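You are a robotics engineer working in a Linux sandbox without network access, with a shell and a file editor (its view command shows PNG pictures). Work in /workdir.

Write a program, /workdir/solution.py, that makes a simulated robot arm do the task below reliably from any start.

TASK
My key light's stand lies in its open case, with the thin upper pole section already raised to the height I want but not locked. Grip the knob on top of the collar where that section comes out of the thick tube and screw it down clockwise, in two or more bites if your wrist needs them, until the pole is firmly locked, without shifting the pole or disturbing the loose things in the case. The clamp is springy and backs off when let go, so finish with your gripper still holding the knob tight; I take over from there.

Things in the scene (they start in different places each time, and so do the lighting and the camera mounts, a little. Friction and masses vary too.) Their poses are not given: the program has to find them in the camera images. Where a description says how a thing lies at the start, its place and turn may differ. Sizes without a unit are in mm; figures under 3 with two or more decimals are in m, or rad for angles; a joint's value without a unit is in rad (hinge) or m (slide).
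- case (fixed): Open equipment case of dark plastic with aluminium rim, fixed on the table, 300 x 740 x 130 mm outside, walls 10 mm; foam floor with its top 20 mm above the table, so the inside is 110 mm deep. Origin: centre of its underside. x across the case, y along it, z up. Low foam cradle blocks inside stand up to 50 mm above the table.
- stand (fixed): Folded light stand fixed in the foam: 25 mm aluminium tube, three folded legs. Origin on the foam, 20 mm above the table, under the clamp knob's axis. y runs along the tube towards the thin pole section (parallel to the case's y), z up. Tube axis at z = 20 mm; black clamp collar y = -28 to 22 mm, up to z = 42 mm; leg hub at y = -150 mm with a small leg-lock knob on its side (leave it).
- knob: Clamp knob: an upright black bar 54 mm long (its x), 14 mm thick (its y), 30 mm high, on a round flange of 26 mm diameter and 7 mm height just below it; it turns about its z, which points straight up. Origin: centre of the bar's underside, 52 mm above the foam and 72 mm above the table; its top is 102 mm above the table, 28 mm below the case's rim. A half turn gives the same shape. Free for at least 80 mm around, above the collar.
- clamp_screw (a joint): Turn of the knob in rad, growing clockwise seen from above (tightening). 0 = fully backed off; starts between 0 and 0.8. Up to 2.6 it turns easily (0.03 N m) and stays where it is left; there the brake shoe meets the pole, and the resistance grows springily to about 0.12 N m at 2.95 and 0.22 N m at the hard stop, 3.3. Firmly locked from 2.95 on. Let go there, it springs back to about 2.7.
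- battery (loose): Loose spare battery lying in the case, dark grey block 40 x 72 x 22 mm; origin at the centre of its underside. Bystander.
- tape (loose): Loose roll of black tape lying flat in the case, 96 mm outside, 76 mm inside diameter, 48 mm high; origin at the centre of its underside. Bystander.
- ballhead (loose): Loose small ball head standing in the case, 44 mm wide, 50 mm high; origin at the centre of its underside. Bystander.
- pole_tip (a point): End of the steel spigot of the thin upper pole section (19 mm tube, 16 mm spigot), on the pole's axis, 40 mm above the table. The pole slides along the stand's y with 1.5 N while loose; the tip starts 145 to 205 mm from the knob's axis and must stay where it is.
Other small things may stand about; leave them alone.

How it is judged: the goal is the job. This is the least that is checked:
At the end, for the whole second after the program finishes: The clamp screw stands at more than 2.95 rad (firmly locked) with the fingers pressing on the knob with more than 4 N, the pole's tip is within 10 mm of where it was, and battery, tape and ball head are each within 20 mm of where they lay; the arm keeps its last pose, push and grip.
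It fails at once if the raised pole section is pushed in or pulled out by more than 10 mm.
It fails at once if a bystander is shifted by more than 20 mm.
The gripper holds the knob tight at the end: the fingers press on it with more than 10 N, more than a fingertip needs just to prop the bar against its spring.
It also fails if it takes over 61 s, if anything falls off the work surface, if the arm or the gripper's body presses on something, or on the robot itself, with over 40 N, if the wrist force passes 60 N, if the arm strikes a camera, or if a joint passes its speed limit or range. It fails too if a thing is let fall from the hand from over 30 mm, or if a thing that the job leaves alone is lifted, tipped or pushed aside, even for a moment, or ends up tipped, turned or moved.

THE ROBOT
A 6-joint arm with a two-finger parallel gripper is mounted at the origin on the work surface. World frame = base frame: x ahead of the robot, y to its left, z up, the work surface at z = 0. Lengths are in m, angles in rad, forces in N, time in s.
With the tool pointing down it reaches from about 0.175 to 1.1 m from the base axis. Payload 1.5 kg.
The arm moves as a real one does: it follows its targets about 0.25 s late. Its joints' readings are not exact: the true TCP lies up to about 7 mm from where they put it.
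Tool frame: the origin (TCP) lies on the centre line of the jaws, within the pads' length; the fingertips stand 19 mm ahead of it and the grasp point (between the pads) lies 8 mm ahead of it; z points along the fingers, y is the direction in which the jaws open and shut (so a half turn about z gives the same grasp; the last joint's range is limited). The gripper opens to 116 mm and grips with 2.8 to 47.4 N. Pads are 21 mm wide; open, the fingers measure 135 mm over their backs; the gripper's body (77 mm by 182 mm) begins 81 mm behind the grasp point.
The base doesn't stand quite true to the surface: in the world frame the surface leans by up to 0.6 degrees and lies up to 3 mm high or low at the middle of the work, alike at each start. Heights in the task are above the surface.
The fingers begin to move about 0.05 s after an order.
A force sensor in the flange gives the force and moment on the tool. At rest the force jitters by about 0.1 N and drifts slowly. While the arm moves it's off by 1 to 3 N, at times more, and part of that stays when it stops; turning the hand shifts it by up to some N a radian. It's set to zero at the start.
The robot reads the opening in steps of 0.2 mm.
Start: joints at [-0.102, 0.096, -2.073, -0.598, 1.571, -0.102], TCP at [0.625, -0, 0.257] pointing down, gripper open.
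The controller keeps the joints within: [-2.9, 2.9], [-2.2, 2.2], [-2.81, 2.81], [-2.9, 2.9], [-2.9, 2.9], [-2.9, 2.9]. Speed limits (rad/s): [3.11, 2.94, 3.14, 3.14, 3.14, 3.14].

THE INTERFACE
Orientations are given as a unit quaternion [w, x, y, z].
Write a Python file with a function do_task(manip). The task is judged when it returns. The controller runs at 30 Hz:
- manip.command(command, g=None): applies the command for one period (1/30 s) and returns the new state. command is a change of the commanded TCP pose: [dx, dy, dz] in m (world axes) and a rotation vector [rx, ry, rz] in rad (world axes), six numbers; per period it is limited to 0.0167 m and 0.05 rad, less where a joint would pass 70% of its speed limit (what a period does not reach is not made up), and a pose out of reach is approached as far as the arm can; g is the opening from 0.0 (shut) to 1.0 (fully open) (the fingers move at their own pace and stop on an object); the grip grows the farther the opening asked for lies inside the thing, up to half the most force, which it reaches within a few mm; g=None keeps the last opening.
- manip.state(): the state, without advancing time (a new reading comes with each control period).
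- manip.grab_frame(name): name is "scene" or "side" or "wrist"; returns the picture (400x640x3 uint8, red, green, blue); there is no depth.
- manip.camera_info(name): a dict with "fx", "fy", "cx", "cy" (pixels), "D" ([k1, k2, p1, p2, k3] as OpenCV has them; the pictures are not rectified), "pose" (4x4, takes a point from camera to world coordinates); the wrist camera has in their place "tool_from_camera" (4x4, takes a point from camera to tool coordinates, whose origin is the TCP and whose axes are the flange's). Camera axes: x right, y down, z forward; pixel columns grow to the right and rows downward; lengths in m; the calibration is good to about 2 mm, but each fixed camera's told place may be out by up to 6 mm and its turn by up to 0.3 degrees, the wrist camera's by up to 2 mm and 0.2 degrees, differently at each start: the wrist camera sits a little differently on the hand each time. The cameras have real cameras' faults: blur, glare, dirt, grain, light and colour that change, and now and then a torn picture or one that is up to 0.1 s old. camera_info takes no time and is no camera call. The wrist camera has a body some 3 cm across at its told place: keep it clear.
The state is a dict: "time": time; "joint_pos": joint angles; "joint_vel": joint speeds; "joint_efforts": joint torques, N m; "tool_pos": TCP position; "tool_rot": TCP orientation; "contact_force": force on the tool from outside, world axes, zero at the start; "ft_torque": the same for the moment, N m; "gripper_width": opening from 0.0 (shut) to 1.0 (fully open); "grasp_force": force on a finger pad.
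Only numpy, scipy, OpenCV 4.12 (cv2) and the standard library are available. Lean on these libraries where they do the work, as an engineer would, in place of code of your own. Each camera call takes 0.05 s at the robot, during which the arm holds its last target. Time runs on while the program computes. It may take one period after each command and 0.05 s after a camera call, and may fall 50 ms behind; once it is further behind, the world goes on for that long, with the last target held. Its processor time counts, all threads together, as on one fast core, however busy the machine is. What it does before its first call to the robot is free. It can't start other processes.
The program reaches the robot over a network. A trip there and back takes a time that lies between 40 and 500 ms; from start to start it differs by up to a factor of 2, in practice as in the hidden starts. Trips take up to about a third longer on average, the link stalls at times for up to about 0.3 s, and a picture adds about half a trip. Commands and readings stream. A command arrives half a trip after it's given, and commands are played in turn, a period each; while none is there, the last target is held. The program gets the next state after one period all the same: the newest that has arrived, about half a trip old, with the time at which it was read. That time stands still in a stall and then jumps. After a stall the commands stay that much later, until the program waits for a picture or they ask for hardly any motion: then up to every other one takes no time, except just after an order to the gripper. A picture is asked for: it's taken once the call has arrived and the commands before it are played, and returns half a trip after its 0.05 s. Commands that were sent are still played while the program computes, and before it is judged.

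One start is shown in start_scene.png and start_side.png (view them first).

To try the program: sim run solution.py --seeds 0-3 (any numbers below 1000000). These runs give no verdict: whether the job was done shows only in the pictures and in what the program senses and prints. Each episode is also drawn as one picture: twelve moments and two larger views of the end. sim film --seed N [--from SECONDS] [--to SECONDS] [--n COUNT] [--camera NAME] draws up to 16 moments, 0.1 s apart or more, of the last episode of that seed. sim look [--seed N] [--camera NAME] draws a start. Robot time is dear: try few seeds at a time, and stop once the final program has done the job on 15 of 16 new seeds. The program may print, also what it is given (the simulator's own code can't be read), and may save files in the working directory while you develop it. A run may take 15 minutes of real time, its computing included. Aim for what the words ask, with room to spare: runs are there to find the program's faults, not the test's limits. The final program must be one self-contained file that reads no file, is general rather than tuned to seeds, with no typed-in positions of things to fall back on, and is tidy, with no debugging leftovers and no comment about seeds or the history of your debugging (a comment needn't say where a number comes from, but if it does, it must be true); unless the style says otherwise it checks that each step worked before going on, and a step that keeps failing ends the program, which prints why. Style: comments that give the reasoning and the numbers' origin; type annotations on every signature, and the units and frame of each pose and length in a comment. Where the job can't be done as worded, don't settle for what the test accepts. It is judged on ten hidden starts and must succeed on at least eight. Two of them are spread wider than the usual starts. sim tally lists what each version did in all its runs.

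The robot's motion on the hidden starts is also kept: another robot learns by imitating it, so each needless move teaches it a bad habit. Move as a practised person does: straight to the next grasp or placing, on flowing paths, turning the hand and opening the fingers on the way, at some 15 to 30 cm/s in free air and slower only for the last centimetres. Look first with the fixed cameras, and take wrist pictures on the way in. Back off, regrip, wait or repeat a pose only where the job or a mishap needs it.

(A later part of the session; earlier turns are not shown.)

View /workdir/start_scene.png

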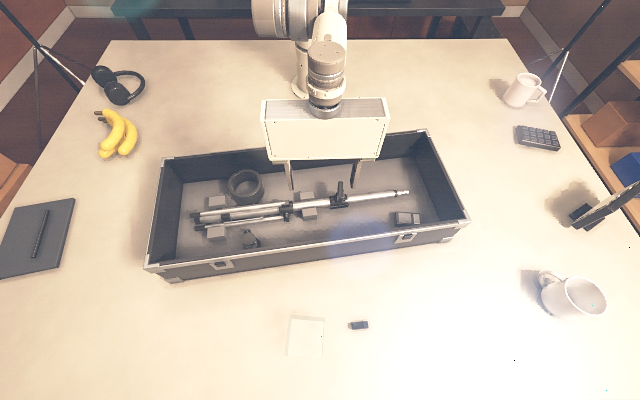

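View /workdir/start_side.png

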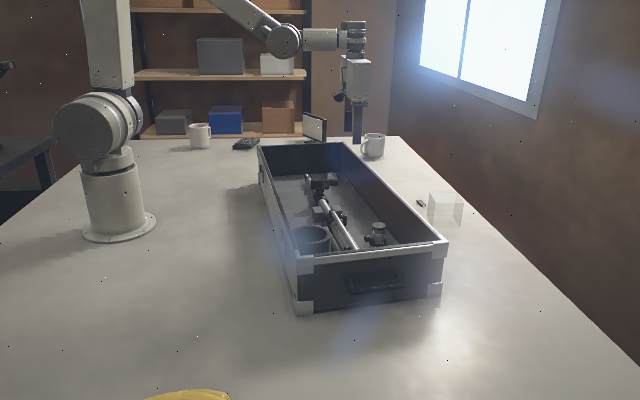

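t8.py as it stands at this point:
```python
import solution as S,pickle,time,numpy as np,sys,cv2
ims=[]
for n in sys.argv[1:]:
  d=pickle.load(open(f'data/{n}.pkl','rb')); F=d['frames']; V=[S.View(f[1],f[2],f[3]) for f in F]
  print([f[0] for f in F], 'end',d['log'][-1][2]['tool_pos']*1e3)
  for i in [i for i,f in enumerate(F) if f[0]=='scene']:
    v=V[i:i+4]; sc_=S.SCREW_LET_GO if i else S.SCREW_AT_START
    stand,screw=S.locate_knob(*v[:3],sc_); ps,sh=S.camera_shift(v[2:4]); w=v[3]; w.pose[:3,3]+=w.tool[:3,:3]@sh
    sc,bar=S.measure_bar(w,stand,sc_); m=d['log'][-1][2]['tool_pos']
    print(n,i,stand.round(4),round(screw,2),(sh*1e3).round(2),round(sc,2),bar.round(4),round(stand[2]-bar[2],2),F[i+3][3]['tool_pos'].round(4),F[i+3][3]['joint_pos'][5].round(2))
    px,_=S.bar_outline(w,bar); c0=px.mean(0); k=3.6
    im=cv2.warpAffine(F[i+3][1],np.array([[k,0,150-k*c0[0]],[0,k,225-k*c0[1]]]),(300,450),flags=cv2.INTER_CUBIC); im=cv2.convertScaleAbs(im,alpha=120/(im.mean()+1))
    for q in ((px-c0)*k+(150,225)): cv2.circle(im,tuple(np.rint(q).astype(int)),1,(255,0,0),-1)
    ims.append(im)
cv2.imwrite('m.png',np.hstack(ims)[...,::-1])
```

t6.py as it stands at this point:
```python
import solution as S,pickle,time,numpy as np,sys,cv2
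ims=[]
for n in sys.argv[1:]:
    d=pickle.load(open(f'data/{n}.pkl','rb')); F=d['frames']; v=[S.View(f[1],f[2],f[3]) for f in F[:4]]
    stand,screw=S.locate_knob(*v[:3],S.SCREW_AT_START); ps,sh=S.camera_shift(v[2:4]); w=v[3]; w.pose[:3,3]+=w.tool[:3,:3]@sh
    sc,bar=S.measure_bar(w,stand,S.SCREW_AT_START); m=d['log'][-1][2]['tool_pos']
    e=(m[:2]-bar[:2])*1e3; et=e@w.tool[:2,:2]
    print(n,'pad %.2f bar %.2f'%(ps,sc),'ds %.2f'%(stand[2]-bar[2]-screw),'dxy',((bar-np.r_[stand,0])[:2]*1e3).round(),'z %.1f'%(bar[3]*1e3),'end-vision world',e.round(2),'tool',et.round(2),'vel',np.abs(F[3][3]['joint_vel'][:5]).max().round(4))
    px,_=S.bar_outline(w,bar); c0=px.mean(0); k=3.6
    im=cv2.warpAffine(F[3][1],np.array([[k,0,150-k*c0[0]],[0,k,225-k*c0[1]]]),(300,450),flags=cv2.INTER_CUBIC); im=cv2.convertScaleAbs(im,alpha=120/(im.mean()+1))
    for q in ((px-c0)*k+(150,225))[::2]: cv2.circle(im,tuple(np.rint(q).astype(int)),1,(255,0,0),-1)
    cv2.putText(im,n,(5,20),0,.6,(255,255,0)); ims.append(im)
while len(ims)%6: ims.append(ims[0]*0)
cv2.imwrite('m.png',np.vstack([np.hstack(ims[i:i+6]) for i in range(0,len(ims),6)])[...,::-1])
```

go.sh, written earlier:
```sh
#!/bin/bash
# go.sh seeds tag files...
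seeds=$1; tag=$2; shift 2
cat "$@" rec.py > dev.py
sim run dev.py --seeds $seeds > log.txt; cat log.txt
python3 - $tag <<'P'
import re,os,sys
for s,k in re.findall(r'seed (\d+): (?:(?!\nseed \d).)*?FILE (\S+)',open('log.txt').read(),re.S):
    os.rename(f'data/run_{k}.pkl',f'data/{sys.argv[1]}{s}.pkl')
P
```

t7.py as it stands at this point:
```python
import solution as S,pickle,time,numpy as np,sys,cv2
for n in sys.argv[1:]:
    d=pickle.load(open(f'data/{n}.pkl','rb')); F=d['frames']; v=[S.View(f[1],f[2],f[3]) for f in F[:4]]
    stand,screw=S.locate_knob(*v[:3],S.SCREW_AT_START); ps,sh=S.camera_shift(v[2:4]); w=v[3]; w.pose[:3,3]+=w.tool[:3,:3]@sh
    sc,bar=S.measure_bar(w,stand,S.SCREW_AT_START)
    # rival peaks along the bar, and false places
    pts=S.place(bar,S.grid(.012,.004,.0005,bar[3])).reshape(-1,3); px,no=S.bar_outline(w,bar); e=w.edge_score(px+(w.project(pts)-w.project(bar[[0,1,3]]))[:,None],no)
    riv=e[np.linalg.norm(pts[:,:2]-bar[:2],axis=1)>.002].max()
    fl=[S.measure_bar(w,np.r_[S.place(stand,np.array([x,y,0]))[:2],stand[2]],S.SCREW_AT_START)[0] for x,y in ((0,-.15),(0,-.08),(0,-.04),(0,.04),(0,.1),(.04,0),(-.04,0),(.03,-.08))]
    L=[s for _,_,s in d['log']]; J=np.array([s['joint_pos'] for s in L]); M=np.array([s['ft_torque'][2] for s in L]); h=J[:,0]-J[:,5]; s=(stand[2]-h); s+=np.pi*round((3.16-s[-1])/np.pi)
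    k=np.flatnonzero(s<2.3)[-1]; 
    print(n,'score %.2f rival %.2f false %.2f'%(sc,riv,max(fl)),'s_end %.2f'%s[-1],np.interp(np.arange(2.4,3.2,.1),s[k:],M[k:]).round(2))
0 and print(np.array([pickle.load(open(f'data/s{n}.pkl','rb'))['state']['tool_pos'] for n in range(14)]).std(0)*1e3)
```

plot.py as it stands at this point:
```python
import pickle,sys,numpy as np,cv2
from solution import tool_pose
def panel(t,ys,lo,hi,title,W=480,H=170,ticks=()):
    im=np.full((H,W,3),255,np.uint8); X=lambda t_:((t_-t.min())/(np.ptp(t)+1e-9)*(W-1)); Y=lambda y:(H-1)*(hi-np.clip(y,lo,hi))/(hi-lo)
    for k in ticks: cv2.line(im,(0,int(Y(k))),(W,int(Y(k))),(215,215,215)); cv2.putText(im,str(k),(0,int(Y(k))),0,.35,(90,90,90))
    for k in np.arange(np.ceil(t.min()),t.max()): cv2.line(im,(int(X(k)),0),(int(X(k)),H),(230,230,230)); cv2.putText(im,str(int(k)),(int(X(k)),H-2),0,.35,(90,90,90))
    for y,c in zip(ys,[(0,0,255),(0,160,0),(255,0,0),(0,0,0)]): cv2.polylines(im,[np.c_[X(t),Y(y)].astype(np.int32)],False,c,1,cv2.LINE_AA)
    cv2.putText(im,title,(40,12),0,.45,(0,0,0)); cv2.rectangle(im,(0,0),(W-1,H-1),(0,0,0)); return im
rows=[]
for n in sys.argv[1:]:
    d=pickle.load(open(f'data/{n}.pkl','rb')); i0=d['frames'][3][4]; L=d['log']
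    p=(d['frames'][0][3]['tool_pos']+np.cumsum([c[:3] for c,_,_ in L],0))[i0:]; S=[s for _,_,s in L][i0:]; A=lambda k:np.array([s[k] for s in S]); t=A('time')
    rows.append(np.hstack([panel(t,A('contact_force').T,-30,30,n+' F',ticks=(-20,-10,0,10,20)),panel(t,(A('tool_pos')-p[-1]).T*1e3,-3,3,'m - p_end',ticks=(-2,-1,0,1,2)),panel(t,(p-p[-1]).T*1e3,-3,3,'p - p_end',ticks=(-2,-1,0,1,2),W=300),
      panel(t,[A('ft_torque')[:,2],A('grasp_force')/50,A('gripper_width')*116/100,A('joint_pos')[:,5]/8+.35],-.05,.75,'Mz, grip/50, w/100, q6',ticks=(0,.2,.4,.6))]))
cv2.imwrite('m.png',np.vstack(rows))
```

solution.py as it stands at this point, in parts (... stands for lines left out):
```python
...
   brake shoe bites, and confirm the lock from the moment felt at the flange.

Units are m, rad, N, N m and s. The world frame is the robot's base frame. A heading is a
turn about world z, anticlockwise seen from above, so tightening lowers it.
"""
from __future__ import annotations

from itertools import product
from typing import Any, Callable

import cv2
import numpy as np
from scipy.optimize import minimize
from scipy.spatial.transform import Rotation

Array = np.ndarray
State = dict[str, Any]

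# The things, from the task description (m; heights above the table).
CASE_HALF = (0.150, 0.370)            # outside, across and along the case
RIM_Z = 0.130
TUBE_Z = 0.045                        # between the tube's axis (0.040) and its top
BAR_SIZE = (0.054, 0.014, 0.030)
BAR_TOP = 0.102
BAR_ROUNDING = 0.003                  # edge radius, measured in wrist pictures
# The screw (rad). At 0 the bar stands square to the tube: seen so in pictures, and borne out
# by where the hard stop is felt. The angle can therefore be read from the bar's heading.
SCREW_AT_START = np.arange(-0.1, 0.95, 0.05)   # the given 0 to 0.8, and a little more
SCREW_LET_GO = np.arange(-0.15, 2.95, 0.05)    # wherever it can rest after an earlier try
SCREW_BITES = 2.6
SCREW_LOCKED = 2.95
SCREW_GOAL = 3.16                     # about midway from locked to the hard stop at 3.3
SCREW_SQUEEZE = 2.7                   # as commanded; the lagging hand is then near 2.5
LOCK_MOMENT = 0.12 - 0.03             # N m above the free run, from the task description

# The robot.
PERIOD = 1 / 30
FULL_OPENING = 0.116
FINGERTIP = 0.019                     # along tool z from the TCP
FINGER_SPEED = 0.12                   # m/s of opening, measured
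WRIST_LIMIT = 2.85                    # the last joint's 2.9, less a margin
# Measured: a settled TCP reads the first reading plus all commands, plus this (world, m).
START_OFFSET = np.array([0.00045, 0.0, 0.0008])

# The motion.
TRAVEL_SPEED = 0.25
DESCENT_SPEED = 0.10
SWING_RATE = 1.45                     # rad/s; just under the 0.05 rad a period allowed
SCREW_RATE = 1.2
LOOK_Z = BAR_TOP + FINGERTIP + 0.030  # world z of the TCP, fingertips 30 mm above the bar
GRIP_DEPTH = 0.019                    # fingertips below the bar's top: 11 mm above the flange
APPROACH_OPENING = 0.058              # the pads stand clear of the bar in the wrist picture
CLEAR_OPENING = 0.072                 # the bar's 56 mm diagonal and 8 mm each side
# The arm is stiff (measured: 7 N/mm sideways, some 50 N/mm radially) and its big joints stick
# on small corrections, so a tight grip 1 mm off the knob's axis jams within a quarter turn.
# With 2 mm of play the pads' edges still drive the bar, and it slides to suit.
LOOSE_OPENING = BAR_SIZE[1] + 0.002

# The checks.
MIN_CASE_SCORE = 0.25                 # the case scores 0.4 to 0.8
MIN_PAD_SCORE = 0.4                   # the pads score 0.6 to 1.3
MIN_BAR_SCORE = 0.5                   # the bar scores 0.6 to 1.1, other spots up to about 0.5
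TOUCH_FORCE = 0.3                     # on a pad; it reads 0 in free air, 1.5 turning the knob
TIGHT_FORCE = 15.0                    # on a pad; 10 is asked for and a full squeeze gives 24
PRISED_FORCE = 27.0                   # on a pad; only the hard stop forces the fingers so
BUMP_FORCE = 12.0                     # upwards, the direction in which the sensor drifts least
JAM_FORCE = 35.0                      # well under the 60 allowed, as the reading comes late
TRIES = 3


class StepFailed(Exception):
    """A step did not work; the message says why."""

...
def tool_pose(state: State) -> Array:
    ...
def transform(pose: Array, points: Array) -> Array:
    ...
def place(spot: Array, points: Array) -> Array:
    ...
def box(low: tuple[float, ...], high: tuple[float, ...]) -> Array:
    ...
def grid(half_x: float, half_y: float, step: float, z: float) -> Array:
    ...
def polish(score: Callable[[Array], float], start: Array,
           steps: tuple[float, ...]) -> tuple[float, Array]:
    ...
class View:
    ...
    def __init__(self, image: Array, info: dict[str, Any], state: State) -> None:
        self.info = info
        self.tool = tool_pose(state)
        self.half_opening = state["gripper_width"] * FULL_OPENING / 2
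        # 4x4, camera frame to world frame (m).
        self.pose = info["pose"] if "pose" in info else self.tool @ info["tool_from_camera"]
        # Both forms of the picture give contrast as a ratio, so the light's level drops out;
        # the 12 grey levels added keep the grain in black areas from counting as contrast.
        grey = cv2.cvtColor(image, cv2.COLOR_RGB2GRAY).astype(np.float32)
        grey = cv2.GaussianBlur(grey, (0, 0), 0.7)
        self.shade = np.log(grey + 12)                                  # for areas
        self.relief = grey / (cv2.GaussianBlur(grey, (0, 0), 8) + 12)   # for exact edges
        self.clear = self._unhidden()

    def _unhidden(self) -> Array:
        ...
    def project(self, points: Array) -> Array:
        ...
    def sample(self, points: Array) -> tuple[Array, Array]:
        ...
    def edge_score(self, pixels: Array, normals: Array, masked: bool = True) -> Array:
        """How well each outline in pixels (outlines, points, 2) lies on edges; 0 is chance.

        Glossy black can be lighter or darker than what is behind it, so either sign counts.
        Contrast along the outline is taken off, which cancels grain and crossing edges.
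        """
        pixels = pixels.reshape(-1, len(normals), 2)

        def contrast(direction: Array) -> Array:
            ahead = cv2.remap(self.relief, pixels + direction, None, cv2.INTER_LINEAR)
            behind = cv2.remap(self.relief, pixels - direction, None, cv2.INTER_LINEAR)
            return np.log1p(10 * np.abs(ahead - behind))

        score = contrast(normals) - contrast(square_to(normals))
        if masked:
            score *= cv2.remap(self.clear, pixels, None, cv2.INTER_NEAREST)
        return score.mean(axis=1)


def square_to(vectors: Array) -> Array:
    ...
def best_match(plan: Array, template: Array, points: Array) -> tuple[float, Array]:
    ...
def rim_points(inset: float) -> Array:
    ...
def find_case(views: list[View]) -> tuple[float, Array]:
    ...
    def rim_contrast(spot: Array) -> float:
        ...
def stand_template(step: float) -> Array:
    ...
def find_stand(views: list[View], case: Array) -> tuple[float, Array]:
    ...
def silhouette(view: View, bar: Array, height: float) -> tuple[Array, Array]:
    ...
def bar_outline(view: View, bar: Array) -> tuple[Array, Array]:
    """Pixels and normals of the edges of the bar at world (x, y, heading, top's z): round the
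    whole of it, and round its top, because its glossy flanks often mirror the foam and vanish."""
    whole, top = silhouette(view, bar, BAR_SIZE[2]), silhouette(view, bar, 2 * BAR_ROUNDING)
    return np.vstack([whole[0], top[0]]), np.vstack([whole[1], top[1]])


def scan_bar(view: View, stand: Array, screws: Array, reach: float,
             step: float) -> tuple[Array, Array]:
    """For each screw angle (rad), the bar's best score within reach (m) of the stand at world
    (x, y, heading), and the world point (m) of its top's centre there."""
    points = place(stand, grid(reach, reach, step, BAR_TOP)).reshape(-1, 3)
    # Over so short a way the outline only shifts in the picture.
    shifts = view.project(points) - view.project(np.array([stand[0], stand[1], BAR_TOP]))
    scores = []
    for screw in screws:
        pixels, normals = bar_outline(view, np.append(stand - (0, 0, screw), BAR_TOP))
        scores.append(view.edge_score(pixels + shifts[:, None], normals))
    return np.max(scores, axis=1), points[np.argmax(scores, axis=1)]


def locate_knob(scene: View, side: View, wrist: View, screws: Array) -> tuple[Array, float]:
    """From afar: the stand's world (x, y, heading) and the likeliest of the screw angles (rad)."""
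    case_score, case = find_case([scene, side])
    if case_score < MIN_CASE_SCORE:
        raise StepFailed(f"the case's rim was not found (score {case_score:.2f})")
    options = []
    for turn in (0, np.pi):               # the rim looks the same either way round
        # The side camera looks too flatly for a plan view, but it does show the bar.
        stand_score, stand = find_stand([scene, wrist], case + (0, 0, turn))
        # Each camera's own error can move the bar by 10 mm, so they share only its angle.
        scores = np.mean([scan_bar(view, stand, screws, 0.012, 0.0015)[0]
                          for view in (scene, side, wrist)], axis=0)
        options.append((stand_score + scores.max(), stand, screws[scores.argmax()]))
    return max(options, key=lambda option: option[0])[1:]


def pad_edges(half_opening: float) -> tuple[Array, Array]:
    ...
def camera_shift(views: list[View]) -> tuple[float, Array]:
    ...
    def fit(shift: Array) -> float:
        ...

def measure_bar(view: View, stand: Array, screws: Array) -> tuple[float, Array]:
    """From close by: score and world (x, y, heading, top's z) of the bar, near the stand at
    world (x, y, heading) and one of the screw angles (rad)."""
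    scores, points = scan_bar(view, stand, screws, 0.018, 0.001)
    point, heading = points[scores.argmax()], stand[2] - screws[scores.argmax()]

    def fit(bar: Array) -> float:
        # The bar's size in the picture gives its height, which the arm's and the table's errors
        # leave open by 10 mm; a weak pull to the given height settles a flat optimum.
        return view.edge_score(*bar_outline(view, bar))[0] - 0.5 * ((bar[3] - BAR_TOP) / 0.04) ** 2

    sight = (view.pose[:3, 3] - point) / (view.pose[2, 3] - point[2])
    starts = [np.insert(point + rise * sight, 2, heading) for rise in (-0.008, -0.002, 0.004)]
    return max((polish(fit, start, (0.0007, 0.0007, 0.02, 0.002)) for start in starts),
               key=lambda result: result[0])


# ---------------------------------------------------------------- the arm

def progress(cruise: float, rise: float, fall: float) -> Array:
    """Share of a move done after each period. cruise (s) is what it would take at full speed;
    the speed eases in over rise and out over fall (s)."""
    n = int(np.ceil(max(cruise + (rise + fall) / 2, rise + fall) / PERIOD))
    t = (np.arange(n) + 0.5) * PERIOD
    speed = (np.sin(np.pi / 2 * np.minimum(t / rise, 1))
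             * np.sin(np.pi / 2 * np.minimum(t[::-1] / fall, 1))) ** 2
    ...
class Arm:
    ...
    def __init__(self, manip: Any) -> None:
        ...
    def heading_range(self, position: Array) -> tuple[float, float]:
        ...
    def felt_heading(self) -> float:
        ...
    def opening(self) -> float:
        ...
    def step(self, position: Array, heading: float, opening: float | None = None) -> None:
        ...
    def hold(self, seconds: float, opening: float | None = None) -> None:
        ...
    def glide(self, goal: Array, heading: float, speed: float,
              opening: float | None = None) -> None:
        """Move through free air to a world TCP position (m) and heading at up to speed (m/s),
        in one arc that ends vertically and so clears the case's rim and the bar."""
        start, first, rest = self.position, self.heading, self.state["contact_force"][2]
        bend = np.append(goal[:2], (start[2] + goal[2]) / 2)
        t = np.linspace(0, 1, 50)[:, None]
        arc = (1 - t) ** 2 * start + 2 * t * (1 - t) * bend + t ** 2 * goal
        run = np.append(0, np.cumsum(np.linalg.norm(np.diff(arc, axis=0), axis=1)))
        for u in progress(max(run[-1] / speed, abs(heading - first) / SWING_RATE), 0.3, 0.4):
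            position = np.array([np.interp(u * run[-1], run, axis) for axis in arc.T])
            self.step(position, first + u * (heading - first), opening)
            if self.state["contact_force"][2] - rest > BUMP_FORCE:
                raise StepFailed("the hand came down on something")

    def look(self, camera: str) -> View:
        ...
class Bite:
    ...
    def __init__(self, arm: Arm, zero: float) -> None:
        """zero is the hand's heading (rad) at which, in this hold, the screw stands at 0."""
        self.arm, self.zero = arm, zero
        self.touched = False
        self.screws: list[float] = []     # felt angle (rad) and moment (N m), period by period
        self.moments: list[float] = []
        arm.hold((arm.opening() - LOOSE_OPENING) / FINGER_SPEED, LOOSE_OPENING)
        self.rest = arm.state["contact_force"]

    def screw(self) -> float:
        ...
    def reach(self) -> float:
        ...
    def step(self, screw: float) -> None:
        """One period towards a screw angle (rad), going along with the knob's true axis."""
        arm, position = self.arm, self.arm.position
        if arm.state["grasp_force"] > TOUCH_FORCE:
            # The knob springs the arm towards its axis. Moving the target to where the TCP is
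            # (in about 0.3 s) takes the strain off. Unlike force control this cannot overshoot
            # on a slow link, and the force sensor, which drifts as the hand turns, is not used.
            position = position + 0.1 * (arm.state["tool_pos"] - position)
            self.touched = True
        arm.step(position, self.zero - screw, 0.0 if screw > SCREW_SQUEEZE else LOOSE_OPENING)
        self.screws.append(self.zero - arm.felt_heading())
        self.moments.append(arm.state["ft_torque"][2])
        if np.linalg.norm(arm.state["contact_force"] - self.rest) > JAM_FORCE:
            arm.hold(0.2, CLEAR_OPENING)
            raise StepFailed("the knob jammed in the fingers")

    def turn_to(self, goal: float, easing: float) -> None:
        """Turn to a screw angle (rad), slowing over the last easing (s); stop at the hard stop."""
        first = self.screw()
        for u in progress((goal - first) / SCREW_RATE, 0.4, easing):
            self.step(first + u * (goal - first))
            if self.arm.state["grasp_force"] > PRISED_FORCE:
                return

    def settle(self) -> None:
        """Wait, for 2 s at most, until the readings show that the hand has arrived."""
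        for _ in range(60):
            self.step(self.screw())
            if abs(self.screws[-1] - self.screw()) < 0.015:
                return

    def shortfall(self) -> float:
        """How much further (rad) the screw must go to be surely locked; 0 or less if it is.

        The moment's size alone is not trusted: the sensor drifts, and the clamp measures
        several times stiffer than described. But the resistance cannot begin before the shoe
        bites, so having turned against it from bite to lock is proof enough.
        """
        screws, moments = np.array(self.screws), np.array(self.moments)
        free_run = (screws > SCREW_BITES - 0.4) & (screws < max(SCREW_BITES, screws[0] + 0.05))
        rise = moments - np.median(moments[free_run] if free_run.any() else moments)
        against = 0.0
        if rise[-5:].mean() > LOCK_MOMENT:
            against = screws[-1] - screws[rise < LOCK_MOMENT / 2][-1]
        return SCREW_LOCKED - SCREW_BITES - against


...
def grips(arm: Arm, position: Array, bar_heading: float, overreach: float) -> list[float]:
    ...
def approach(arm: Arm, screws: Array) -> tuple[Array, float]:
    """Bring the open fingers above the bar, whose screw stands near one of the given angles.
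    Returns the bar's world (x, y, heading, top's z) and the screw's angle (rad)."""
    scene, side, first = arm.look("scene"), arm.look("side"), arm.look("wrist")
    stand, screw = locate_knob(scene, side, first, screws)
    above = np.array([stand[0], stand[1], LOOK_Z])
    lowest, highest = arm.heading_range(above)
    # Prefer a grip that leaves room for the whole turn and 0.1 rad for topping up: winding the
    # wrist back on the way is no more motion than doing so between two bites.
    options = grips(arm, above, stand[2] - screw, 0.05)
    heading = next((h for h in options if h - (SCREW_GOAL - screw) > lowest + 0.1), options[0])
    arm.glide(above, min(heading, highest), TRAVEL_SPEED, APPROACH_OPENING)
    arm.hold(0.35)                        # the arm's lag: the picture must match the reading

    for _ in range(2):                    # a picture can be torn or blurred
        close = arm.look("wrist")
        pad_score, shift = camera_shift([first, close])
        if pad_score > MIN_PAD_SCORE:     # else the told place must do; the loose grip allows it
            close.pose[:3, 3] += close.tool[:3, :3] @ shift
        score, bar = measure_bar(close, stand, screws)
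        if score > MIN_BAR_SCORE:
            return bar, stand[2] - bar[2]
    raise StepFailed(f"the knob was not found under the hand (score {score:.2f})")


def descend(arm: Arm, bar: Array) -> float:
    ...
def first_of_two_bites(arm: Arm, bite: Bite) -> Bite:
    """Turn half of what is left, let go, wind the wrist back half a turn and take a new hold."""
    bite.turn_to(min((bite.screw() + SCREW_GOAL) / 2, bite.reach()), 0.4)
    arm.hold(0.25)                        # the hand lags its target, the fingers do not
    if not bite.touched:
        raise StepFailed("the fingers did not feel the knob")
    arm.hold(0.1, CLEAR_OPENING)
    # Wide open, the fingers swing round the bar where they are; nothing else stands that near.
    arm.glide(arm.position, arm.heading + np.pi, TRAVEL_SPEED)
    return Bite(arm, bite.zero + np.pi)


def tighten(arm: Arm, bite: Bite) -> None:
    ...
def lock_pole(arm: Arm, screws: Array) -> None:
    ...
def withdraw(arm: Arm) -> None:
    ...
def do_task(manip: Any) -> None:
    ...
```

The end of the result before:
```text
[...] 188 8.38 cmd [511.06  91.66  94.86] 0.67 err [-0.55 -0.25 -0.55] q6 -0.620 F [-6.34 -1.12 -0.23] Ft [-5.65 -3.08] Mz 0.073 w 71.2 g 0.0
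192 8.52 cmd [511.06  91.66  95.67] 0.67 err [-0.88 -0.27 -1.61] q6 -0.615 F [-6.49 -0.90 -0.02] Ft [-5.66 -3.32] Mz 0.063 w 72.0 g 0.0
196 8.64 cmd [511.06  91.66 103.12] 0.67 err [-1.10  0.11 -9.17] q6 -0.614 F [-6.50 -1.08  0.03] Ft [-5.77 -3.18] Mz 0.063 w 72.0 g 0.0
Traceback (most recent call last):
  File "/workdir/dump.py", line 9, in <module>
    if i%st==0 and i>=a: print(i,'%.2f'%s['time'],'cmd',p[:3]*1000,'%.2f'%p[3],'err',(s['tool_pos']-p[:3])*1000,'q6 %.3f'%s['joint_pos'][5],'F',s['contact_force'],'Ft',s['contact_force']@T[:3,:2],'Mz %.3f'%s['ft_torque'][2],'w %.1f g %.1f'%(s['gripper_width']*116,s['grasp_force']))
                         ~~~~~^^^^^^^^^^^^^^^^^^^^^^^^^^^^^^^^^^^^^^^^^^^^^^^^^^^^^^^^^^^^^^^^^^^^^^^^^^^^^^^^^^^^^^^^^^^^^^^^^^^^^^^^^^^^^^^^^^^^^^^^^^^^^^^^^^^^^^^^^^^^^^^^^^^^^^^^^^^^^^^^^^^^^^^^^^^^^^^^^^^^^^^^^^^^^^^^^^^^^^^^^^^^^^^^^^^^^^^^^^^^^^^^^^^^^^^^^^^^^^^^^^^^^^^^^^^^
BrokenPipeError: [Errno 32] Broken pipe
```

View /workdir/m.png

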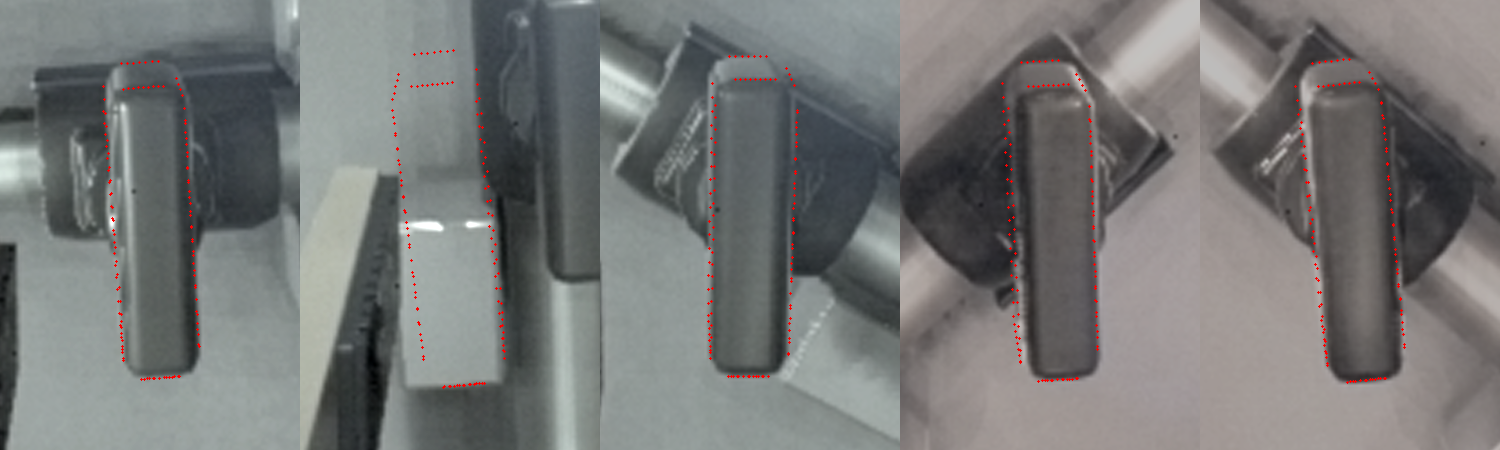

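```bash
cd /workdir; cat > t9.py <<'E'
import solution as S,pickle,time,numpy as np,sys,cv2
np.set_printoptions(precision=2,suppress=True,linewidth=200,floatmode='fixed')
for n in sys.argv[1:]:
    d=pickle.load(open(f'data/{n}.pkl','rb')); F=d['frames']; V=[S.View(f[1],f[2],f[3]) for f in F]
    stand,screw=S.locate_knob(*V[:3],S.SCREW_AT_START); ps,sh=S.camera_shift(V[2:4])
    Q=np.array([s['joint_pos'] for _,_,s in d['log']])
    for i,f in enumerate(F):
        if f[0]!='wrist' or (i==2 and n[0]!='a'): continue
        w=V[i]; w.pose[:3,3]+=w.tool[:3,:3]@sh
        sc,pts=S.scan_bar(w,stand,S.SCREW_LET_GO,.012,.0005) if 0 else (None,None)
        S.BAR_TOP=.0945; sc,pts=S.scan_bar(w,stand,S.SCREW_LET_GO,.012,.001); S.BAR_TOP=.102
        b0=np.r_[pts[sc.argmax()][:2],stand[2]-S.SCREW_LET_GO[sc.argmax()]]
        s,b=S.polish(lambda b:w.edge_score(*S.bar_outline(w,np.r_[b,.0945]))[0],b0,(.0005,.0005,.02))
        s2,b2=S.polish(lambda b:w.edge_score(*S.bar_outline(w,b))[0],np.r_[b,.0945],(.0005,.0005,.02,.002))
        k=f[4]; print(n,i,'tcp',f[3]['tool_pos']*1e3,'head %.2f'%np.arctan2(w.tool[1,0],w.tool[0,0]),'bar@94.5',b[:2]*1e3,'%.2f'%s,'free',b2[[0,1,3]]*1e3,'last dq',(f[3]['joint_pos']-Q[max(k-12,0)])[:5]*1e3 if k else '')
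E
python3 t9.py a3 a9 d11 d0
```

```text
a3 2 tcp [624.55   0.02 256.68] head -0.00 bar@94.5 [681.85  23.69] 0.73 free [681.85  23.69  94.50] last dq 
a3 3 tcp [681.66  21.36 150.75] head 2.64 bar@94.5 [682.47  21.53] 0.97 free [682.32  21.51  94.69] last dq [  6.01  29.85  12.68 -20.63   0.00]
a3 4 tcp [682.73  22.42 150.79] head 2.65 bar@94.5 [681.02  20.49] 1.05 free [681.06  20.48  94.43] last dq [ 4.64  9.94  7.12 -7.90  0.00]
a3 5 tcp [683.76  22.36 103.32] head 2.65 bar@94.5 [680.87  20.78] 1.17 free [680.87  20.78  94.51] last dq [  0.00  32.58  -8.22 -37.04   0.00]
a9 2 tcp [624.55   0.02 256.68] head 0.00 bar@94.5 [648.34  81.60] 0.56 free [648.41  81.45  94.97] last dq 
a9 3 tcp [645.89  82.73 152.01] head -0.16 bar@94.5 [648.52  82.74] 0.74 free [648.52  82.75  94.50] last dq [ 102.48  172.35   -5.98 -170.55    0.02]
a9 4 tcp [647.50  84.70 150.75] head -0.17 bar@94.5 [647.33  80.88] 0.86 free [647.33  80.88  94.51] last dq [ 39.99  70.22   2.50 -67.10  -0.01]
a9 5 tcp [649.77  78.50 103.15] head -0.14 bar@94.5 [646.57  80.84] 0.89 free [646.60  80.84  94.52] last dq [ -8.57  37.65  -9.18 -42.24  -0.01]
d11 3 tcp [456.25 -26.08 151.86] head -0.38 bar@94.5 [456.62 -18.60] 0.78 free [455.58 -18.32  91.07] last dq [ -46.38   -0.59 -190.41 -191.58   -0.00]
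d11 6 tcp [456.60 -17.12 150.99] head -1.71 bar@94.5 [458.05 -17.48] 0.73 free [458.02 -17.56  94.50] last dq [  0.00 -84.83  15.72 100.24   0.01]
d11 7 tcp [457.05 -22.25 153.29] head 1.25 bar@94.5 [458.97 -20.15] 0.58 free [458.96 -20.00  94.90] last dq [-2.31 -0.98 -0.00  0.01 -0.00]
d11 10 tcp [433.97 -26.28 150.99] head 1.34 bar@94.5 [459.32 -20.82] 0.66 free [459.16 -20.16  93.93] last dq [  0.02 -87.46  17.70 103.38   0.00]
d11 11 tcp [457.38 -24.23 151.60] head 0.20 bar@94.5 [458.12 -19.20] 0.82 free [458.13 -19.20  94.51] last dq [ 7.21 29.43 22.46 -3.46 -0.01]
d0 3 tcp [508.69  89.18 152.61] head 2.47 bar@94.5 [510.65  91.07] 0.85 free [510.77  91.05  93.70] last dq [  27.65   55.27  -58.89 -114.40   -0.00]
d0 6 tcp [511.03  91.81 150.99] head 0.67 bar@94.5 [511.85  88.95] 0.99 free [512.00  89.18  95.32] last dq [ -0.00 -67.82  12.27  80.29  -0.00]
d0 7 tcp [509.06  89.46 151.13] head 0.78 bar@94.5 [511.45  88.92] 0.85 free [511.45  88.92  94.51] last dq [-4.36 -4.17 -4.99 -0.00 -0.00]
```

```bash
cd /workdir; python3 - <<'E'
s=open('solution.py').read()
def rep(a,b):
    global s
    assert s.count(a)==1,(a,s.count(a)); s=s.replace(a,b)
def between(a,b,new):
    global s
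    i=s.index(a); j=s.index(b,i); s=s[:i]+new+s[j:]
rep("""        self.shade = np.log(grey + 12)                                  # for areas
        self.relief = grey / (cv2.GaussianBlur(grey, (0, 0), 8) + 12)   # for exact edges
""","""        self.shade = np.log(grey + 12)    # for areas; the logarithm would displace edges
        relief = grey / (cv2.GaussianBlur(grey, (0, 0), 8) + 12)
        self.slope = np.dstack([cv2.Sobel(relief, -1, dx, 1 - dx, ksize=1) for dx in (1, 0)])
""")
between("\n        def contrast(direction","        if masked:","""        slope = cv2.remap(self.slope, pixels, None, cv2.INTER_LINEAR)
        across = np.abs(slope[..., 0] * normals[:, 0] + slope[..., 1] * normals[:, 1])
        along = np.abs(slope[..., 0] * normals[:, 1] - slope[..., 1] * normals[:, 0])
        score = np.log((0.1 + across) / (0.1 + along))     # so no one highlight dominates
""")
between("def scan_bar","def locate_knob",'''def scan_bar(view: View, stand: Array, screws: Array, top: float, reach: float,
             step: float) -> tuple[Array, Array]:
    """For each screw angle (rad), the bar's best score with its top at world z = top (m) and
    within reach (m) of the stand at world (x, y, heading); and its top's centre (world, m)."""
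    points = place(stand, grid(reach, reach, step, top)).reshape(-1, 3)
    # Over so short a way the outline only shifts in the picture.
    shifts = view.project(points) - view.project(np.array([stand[0], stand[1], top]))
    scores = []
    for screw in screws:
        pixels, normals = bar_outline(view, np.append(stand - (0, 0, screw), top))
        scores.append(view.edge_score(pixels + shifts[:, None], normals))
    return np.max(scores, axis=1), points[np.argmax(scores, axis=1)]


''')
rep("scan_bar(view, stand, screws, 0.012, 0.0015)","scan_bar(view, stand, screws, BAR_TOP, 0.012, 0.0015)")
between("    scores, points = scan_bar(view, stand, screws, 0.018","\n\n# ---------------------------------------------------------------- the arm",'''
    def fit(bar: Array) -> float:
        # A weak pull to the expected place keeps out look-alikes such as the cradle blocks.
        astray = np.linalg.norm(bar[[0, 1, 3]] - (stand[0], stand[1], BAR_TOP))
        return view.edge_score(*bar_outline(view, bar))[0] - (astray / 0.05) ** 2

    # The arm's and the table's errors leave the bar's height open by 10 mm, which would put
    # this slanting view 3 mm out. So the height is fitted too, from the bar's apparent size.
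    results = []
    for top in (BAR_TOP - 0.007, BAR_TOP, BAR_TOP + 0.007):
        scores, points = scan_bar(view, stand, screws, top, 0.016, 0.001)
        start = np.insert(points[scores.argmax()], 2, stand[2] - screws[scores.argmax()])
        results.append(polish(fit, start, (0.0007, 0.0007, 0.02, 0.002)))
    return max(results, key=lambda result: result[0])
''')
between('        """Move through free air','    def look(','''        """Move through free air to a world TCP position (m) and heading at up to speed (m/s).

        Any change of height ends 0.25 s after the rest, so the path curves into the vertical:
        it clears the case's rim and the bar, and the hand has settled sideways on arrival.
        """
        start, first = self.position, self.heading
        travel, turn = goal - start, heading - first
        cruise = max(np.linalg.norm(travel) / speed, abs(turn) / SWING_RATE)
        level = progress(cruise, 0.3, 0.4)
        upright = progress(cruise + 0.25, 0.3, 0.4) if abs(travel[2]) > 0.001 else level
        for u, w in zip_longest(level, upright, fillvalue=1.0):
            self.step(start + travel * (u, u, w), first + u * turn, opening)
            if travel[2] < 0 and self.state["contact_force"][2] > BUMP_FORCE:
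                raise StepFailed("the hand came down on something")

''')
rep("from itertools import product","from itertools import product, zip_longest")
rep("""        self.rest = arm.state["contact_force"]
""","""        self.rest = arm.state["contact_force"][2]
""")
between('        arm, position = self.arm, self.arm.position','    def turn_to','''        arm, position = self.arm, self.arm.position
        squeezing = screw > SCREW_SQUEEZE
        # The level forces drift by up to 10 N a radian as the hand turns (measured) and are not
        # used. But the wrist tips under a radial load, so the pads then pull up or down about
        # as hard, down if the knob pushes the hand outwards; and that reading holds steady.
        radial_load = self.rest - arm.state["contact_force"][2]
        if abs(radial_load) > JAM_FORCE:
            arm.hold(0.2, CLEAR_OPENING)
            raise StepFailed("the knob jammed in the fingers")
        if arm.state["grasp_force"] > TOUCH_FORCE:
            self.touched = True
            # Sideways the knob springs the arm towards its axis, so the target need only follow
            # the TCP. Radially the arm hardly gives, and the load has to steer.
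            excess = radial_load - np.clip(radial_load, -LOAD_NOISE, LOAD_NOISE)
            outwards = position * (1, 1, 0) / np.hypot(*position[:2])
            give = GIVE_TIGHT if squeezing else GIVE_LOOSE
            position = position + PERIOD * (FOLLOW_RATE * (arm.state["tool_pos"] - position)
                                            + give * excess * outwards)
        arm.step(position, self.zero - screw, 0.0 if squeezing else LOOSE_OPENING)
        # With play between the pads the bar trails the hand, lying from corner to corner.
        trail = max(arm.opening() - BAR_SIZE[1], 0.0) / PAD_WIDTH
        self.screws.append(self.zero - arm.felt_heading() - trail)
        self.moments.append(arm.state["ft_torque"][2])

''')
rep("if abs(self.screws[-1] - self.screw()) < 0.015:","if abs(self.arm.felt_heading() - self.arm.heading) < 0.015:")
rep("screws, moments = np.array(self.screws), np.array(self.moments)","screws = np.array(self.screws)\n        moments = median_filter(self.moments, 5, mode=\"nearest\")   # the squeeze gives a jolt")
rep("from scipy.optimize","from scipy.ndimage import median_filter\nfrom scipy.optimize")
rep("""    arm.hold(0.25)                        # the hand lags its target, the fingers do not
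""","""    for _ in range(round(0.25 / PERIOD)):     # the hand lags its target, the fingers do not
        bite.step(bite.screw())
""")
rep("SCREW_SQUEEZE = 2.7                   # as commanded; the lagging hand is then near 2.5","SCREW_SQUEEZE = 2.95                  # as commanded; the lagging bar is then just past the bite")
rep("FINGER_SPEED =","PAD_WIDTH = 0.021\nFINGER_SPEED =")
rep("TRAVEL_SPEED = 0.25\nDESCENT_SPEED = 0.10","TRAVEL_SPEED = 0.28\nDESCENT_SPEED = 0.15")
rep("SCREW_RATE = 1.2","SCREW_RATE = 1.1")
rep("""# With 2 mm of play the pads' edges still drive the bar, and it slides to suit.
LOOSE_OPENING = BAR_SIZE[1] + 0.002
""","""# With 3 mm of play the pads' edges still drive the bar, while the hand finds the true axis.
LOOSE_OPENING = BAR_SIZE[1] + 0.003
FOLLOW_RATE = 3.0                     # 1/s
# Speed of giving way per newton (m/s/N). The arm answers some 0.6 s late: a loose grip's play
# takes up the overshoot, while a tight grip has none and must give way gently.
GIVE_LOOSE = 0.00015
GIVE_TIGHT = 0.00002
LOAD_NOISE = 1.5
""")
rep("JAM_FORCE = 35.0                      # well under the 60 allowed, as the reading comes late","JAM_FORCE = 28.0                      # up or down; about 40 in all, of the 60 allowed")
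rep("arm.hold(0.35)                        # the arm's lag: the picture must match the reading","arm.hold(0.3)                         # the arm lags, and a picture can be 0.1 s old")
rep("""    for _ in range(2):                    # a picture can be torn or blurred
""","""    # A picture can be torn or blurred, or the angle seen from afar wrong: then look once more.
    for angles in (screws[np.abs(screws - screw) < 0.36], screws):
""")
rep("measure_bar(close, stand, screws)","measure_bar(close, stand, angles)")
open('solution.py','w').write(s)
E
sed -i 's/bar=S.measure_bar/bar=S.measure_bar/' t8.py; python3 t8.py d11 d0; time python3 t7.py c2 c3 c5 d6 d11 d12; sed -i "s/p=(d\['frames'\]\[0\]\[3\]\['tool_pos'\]+/p=(d['frames'][0][3]['tool_pos']+(.00045,0,.0008)+/" plot.py
./go.sh 0,11,12,13 e solution.py | grep -v "FILE\|drawn\|printed"; python3 plot.py e0 e11 e12 e13; mv m.png p.png; python3 t6.py e0 e11 e12 e13
```

View /workdir/p.png

```text
['scene', 'side', 'wrist', 'wrist', 'scene', 'side', 'wrist', 'wrist', 'scene', 'side', 'wrist', 'wrist'] end [458.57682321 -18.70018711  95.56196403]
d11 0 [ 0.4556 -0.0261 -0.2844] 0.1 [ 1.87 -2.61  1.43] 0.73 [ 0.457  -0.0187 -0.3055  0.0951] 0.02 [ 0.4562 -0.0261  0.1519] 0.19
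d11 4 [ 0.4542 -0.0217 -0.2871] 1.65 [ 1.85 -2.51  1.32] 0.56 [ 0.4593 -0.0198 -1.8251  0.096 ] 1.54 [ 0.457  -0.0223  0.1533] -1.44
d11 8 [ 0.4578 -0.0241 -0.297 ] 2.65 [ 1.83 -2.48  1.63] 0.83 [ 0.4583 -0.0196 -2.9571  0.0952] 2.66 [ 0.4574 -0.0242  0.1516] -0.39
['scene', 'side', 'wrist', 'wrist', 'scene', 'side', 'wrist', 'wrist'] end [510.49976194  89.85290872  94.25640398]
d0 0 [0.5077 0.09   0.089 ] 0.75 [ 1.58 -2.58  2.55] 0.84 [ 0.5107  0.0911 -0.5838  0.0944] 0.67 [0.5087 0.0892 0.1526] -2.42
d0 4 [0.5089 0.0895 0.0908] 2.45 [ 1.07 -2.52  3.07] 0.82 [ 0.5112  0.0886 -2.291   0.0943] 2.38 [0.5091 0.0895 0.1511] -0.73
c2 score 0.87 rival 0.69 false 0.18 s_end 3.16 [0.08 0.22 0.07 0.09 0.17 0.3  0.41 0.56 0.63]
c3 score 0.98 rival 0.72 false 0.27 s_end 3.16 [0.05 0.12 0.09 0.08 0.18 0.29 0.41 0.54 0.6 ]
c5 score 0.88 rival 0.71 false 0.34 s_end 3.16 [0.11 0.08 0.09 0.11 0.2  0.27 0.41 0.5  0.58]
d6 score 0.62 rival 0.55 false 0.23 s_end 3.15 [-0.03  0.01 -0.06  0.07  0.17  0.29  0.45  0.56  0.62]
d11 score 0.73 rival 0.64 false 0.43 s_end 3.16 [-0.01 -0.01 -0.01  0.08  0.15  0.24  0.34  0.43  0.5 ]
d12 score 0.69 rival 0.58 false 0.31 s_end 3.15 [0.2  0.19 0.18 0.19 0.28 0.37 0.47 0.56 0.6 ]
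seed 0: ran (11.03 s, 0.57 s of it while the program computed)
  peaks (forces smoothed over 0.04 s; joint_speed as a share of its limit): {'wrist_N': 4.23, 'joint_speed': 0.43}
    Locked at about 3.10 rad, holding the knob with 24 N.
seed 11: ran (14.49 s, 0.53 s of it while the program computed)
  peaks (forces smoothed over 0.04 s; joint_speed as a share of its limit): {'wrist_N': 6.77, 'joint_speed': 0.46}
    Locked at about 3.12 rad, holding the knob with 24 N.
seed 12: ran (10.02 s, 0.54 s of it while the program computed)
  peaks (forces smoothed over 0.04 s; joint_speed as a share of its limit): {'wrist_N': 7.97, 'joint_speed': 0.35}
    Locked at about 3.13 rad, holding the knob with 24 N.
seed 13: ran (11.39 s, 0.6 s of it while the program computed)
  peaks (forces smoothed over 0.04 s; joint_speed as a share of its limit): {'wrist_N': 18.94, 'joint_speed': 0.54}
    Locked at about 3.14 rad, holding the knob with 24 N.
4 run
e0 pad 0.99 bar 0.91 ds -0.05 dxy [4. 0.] z 96.4 end-vision world [0.15 0.08] tool [-0.06  0.16] vel 0.007
e11 pad 1.34 bar 0.76 ds -0.09 dxy [2. 7.] z 95.8 end-vision world [0.1 0.2] tool [ 0.02 -0.22] vel 0.007
e12 pad 0.92 bar 0.73 ds -0.20 dxy [-2. -3.] z 96.4 end-vision world [ 0.54 -0.1 ] tool [ 0.55 -0.02] vel 0.0159
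e13 pad 1.17 bar 1.00 ds -0.07 dxy [1. 0.] z 92.5 end-vision world [-0.54  1.6 ] tool [1.64 0.42] vel 0.005

real	0m15.441s
user	0m17.700s
sys	0m2.731s
```

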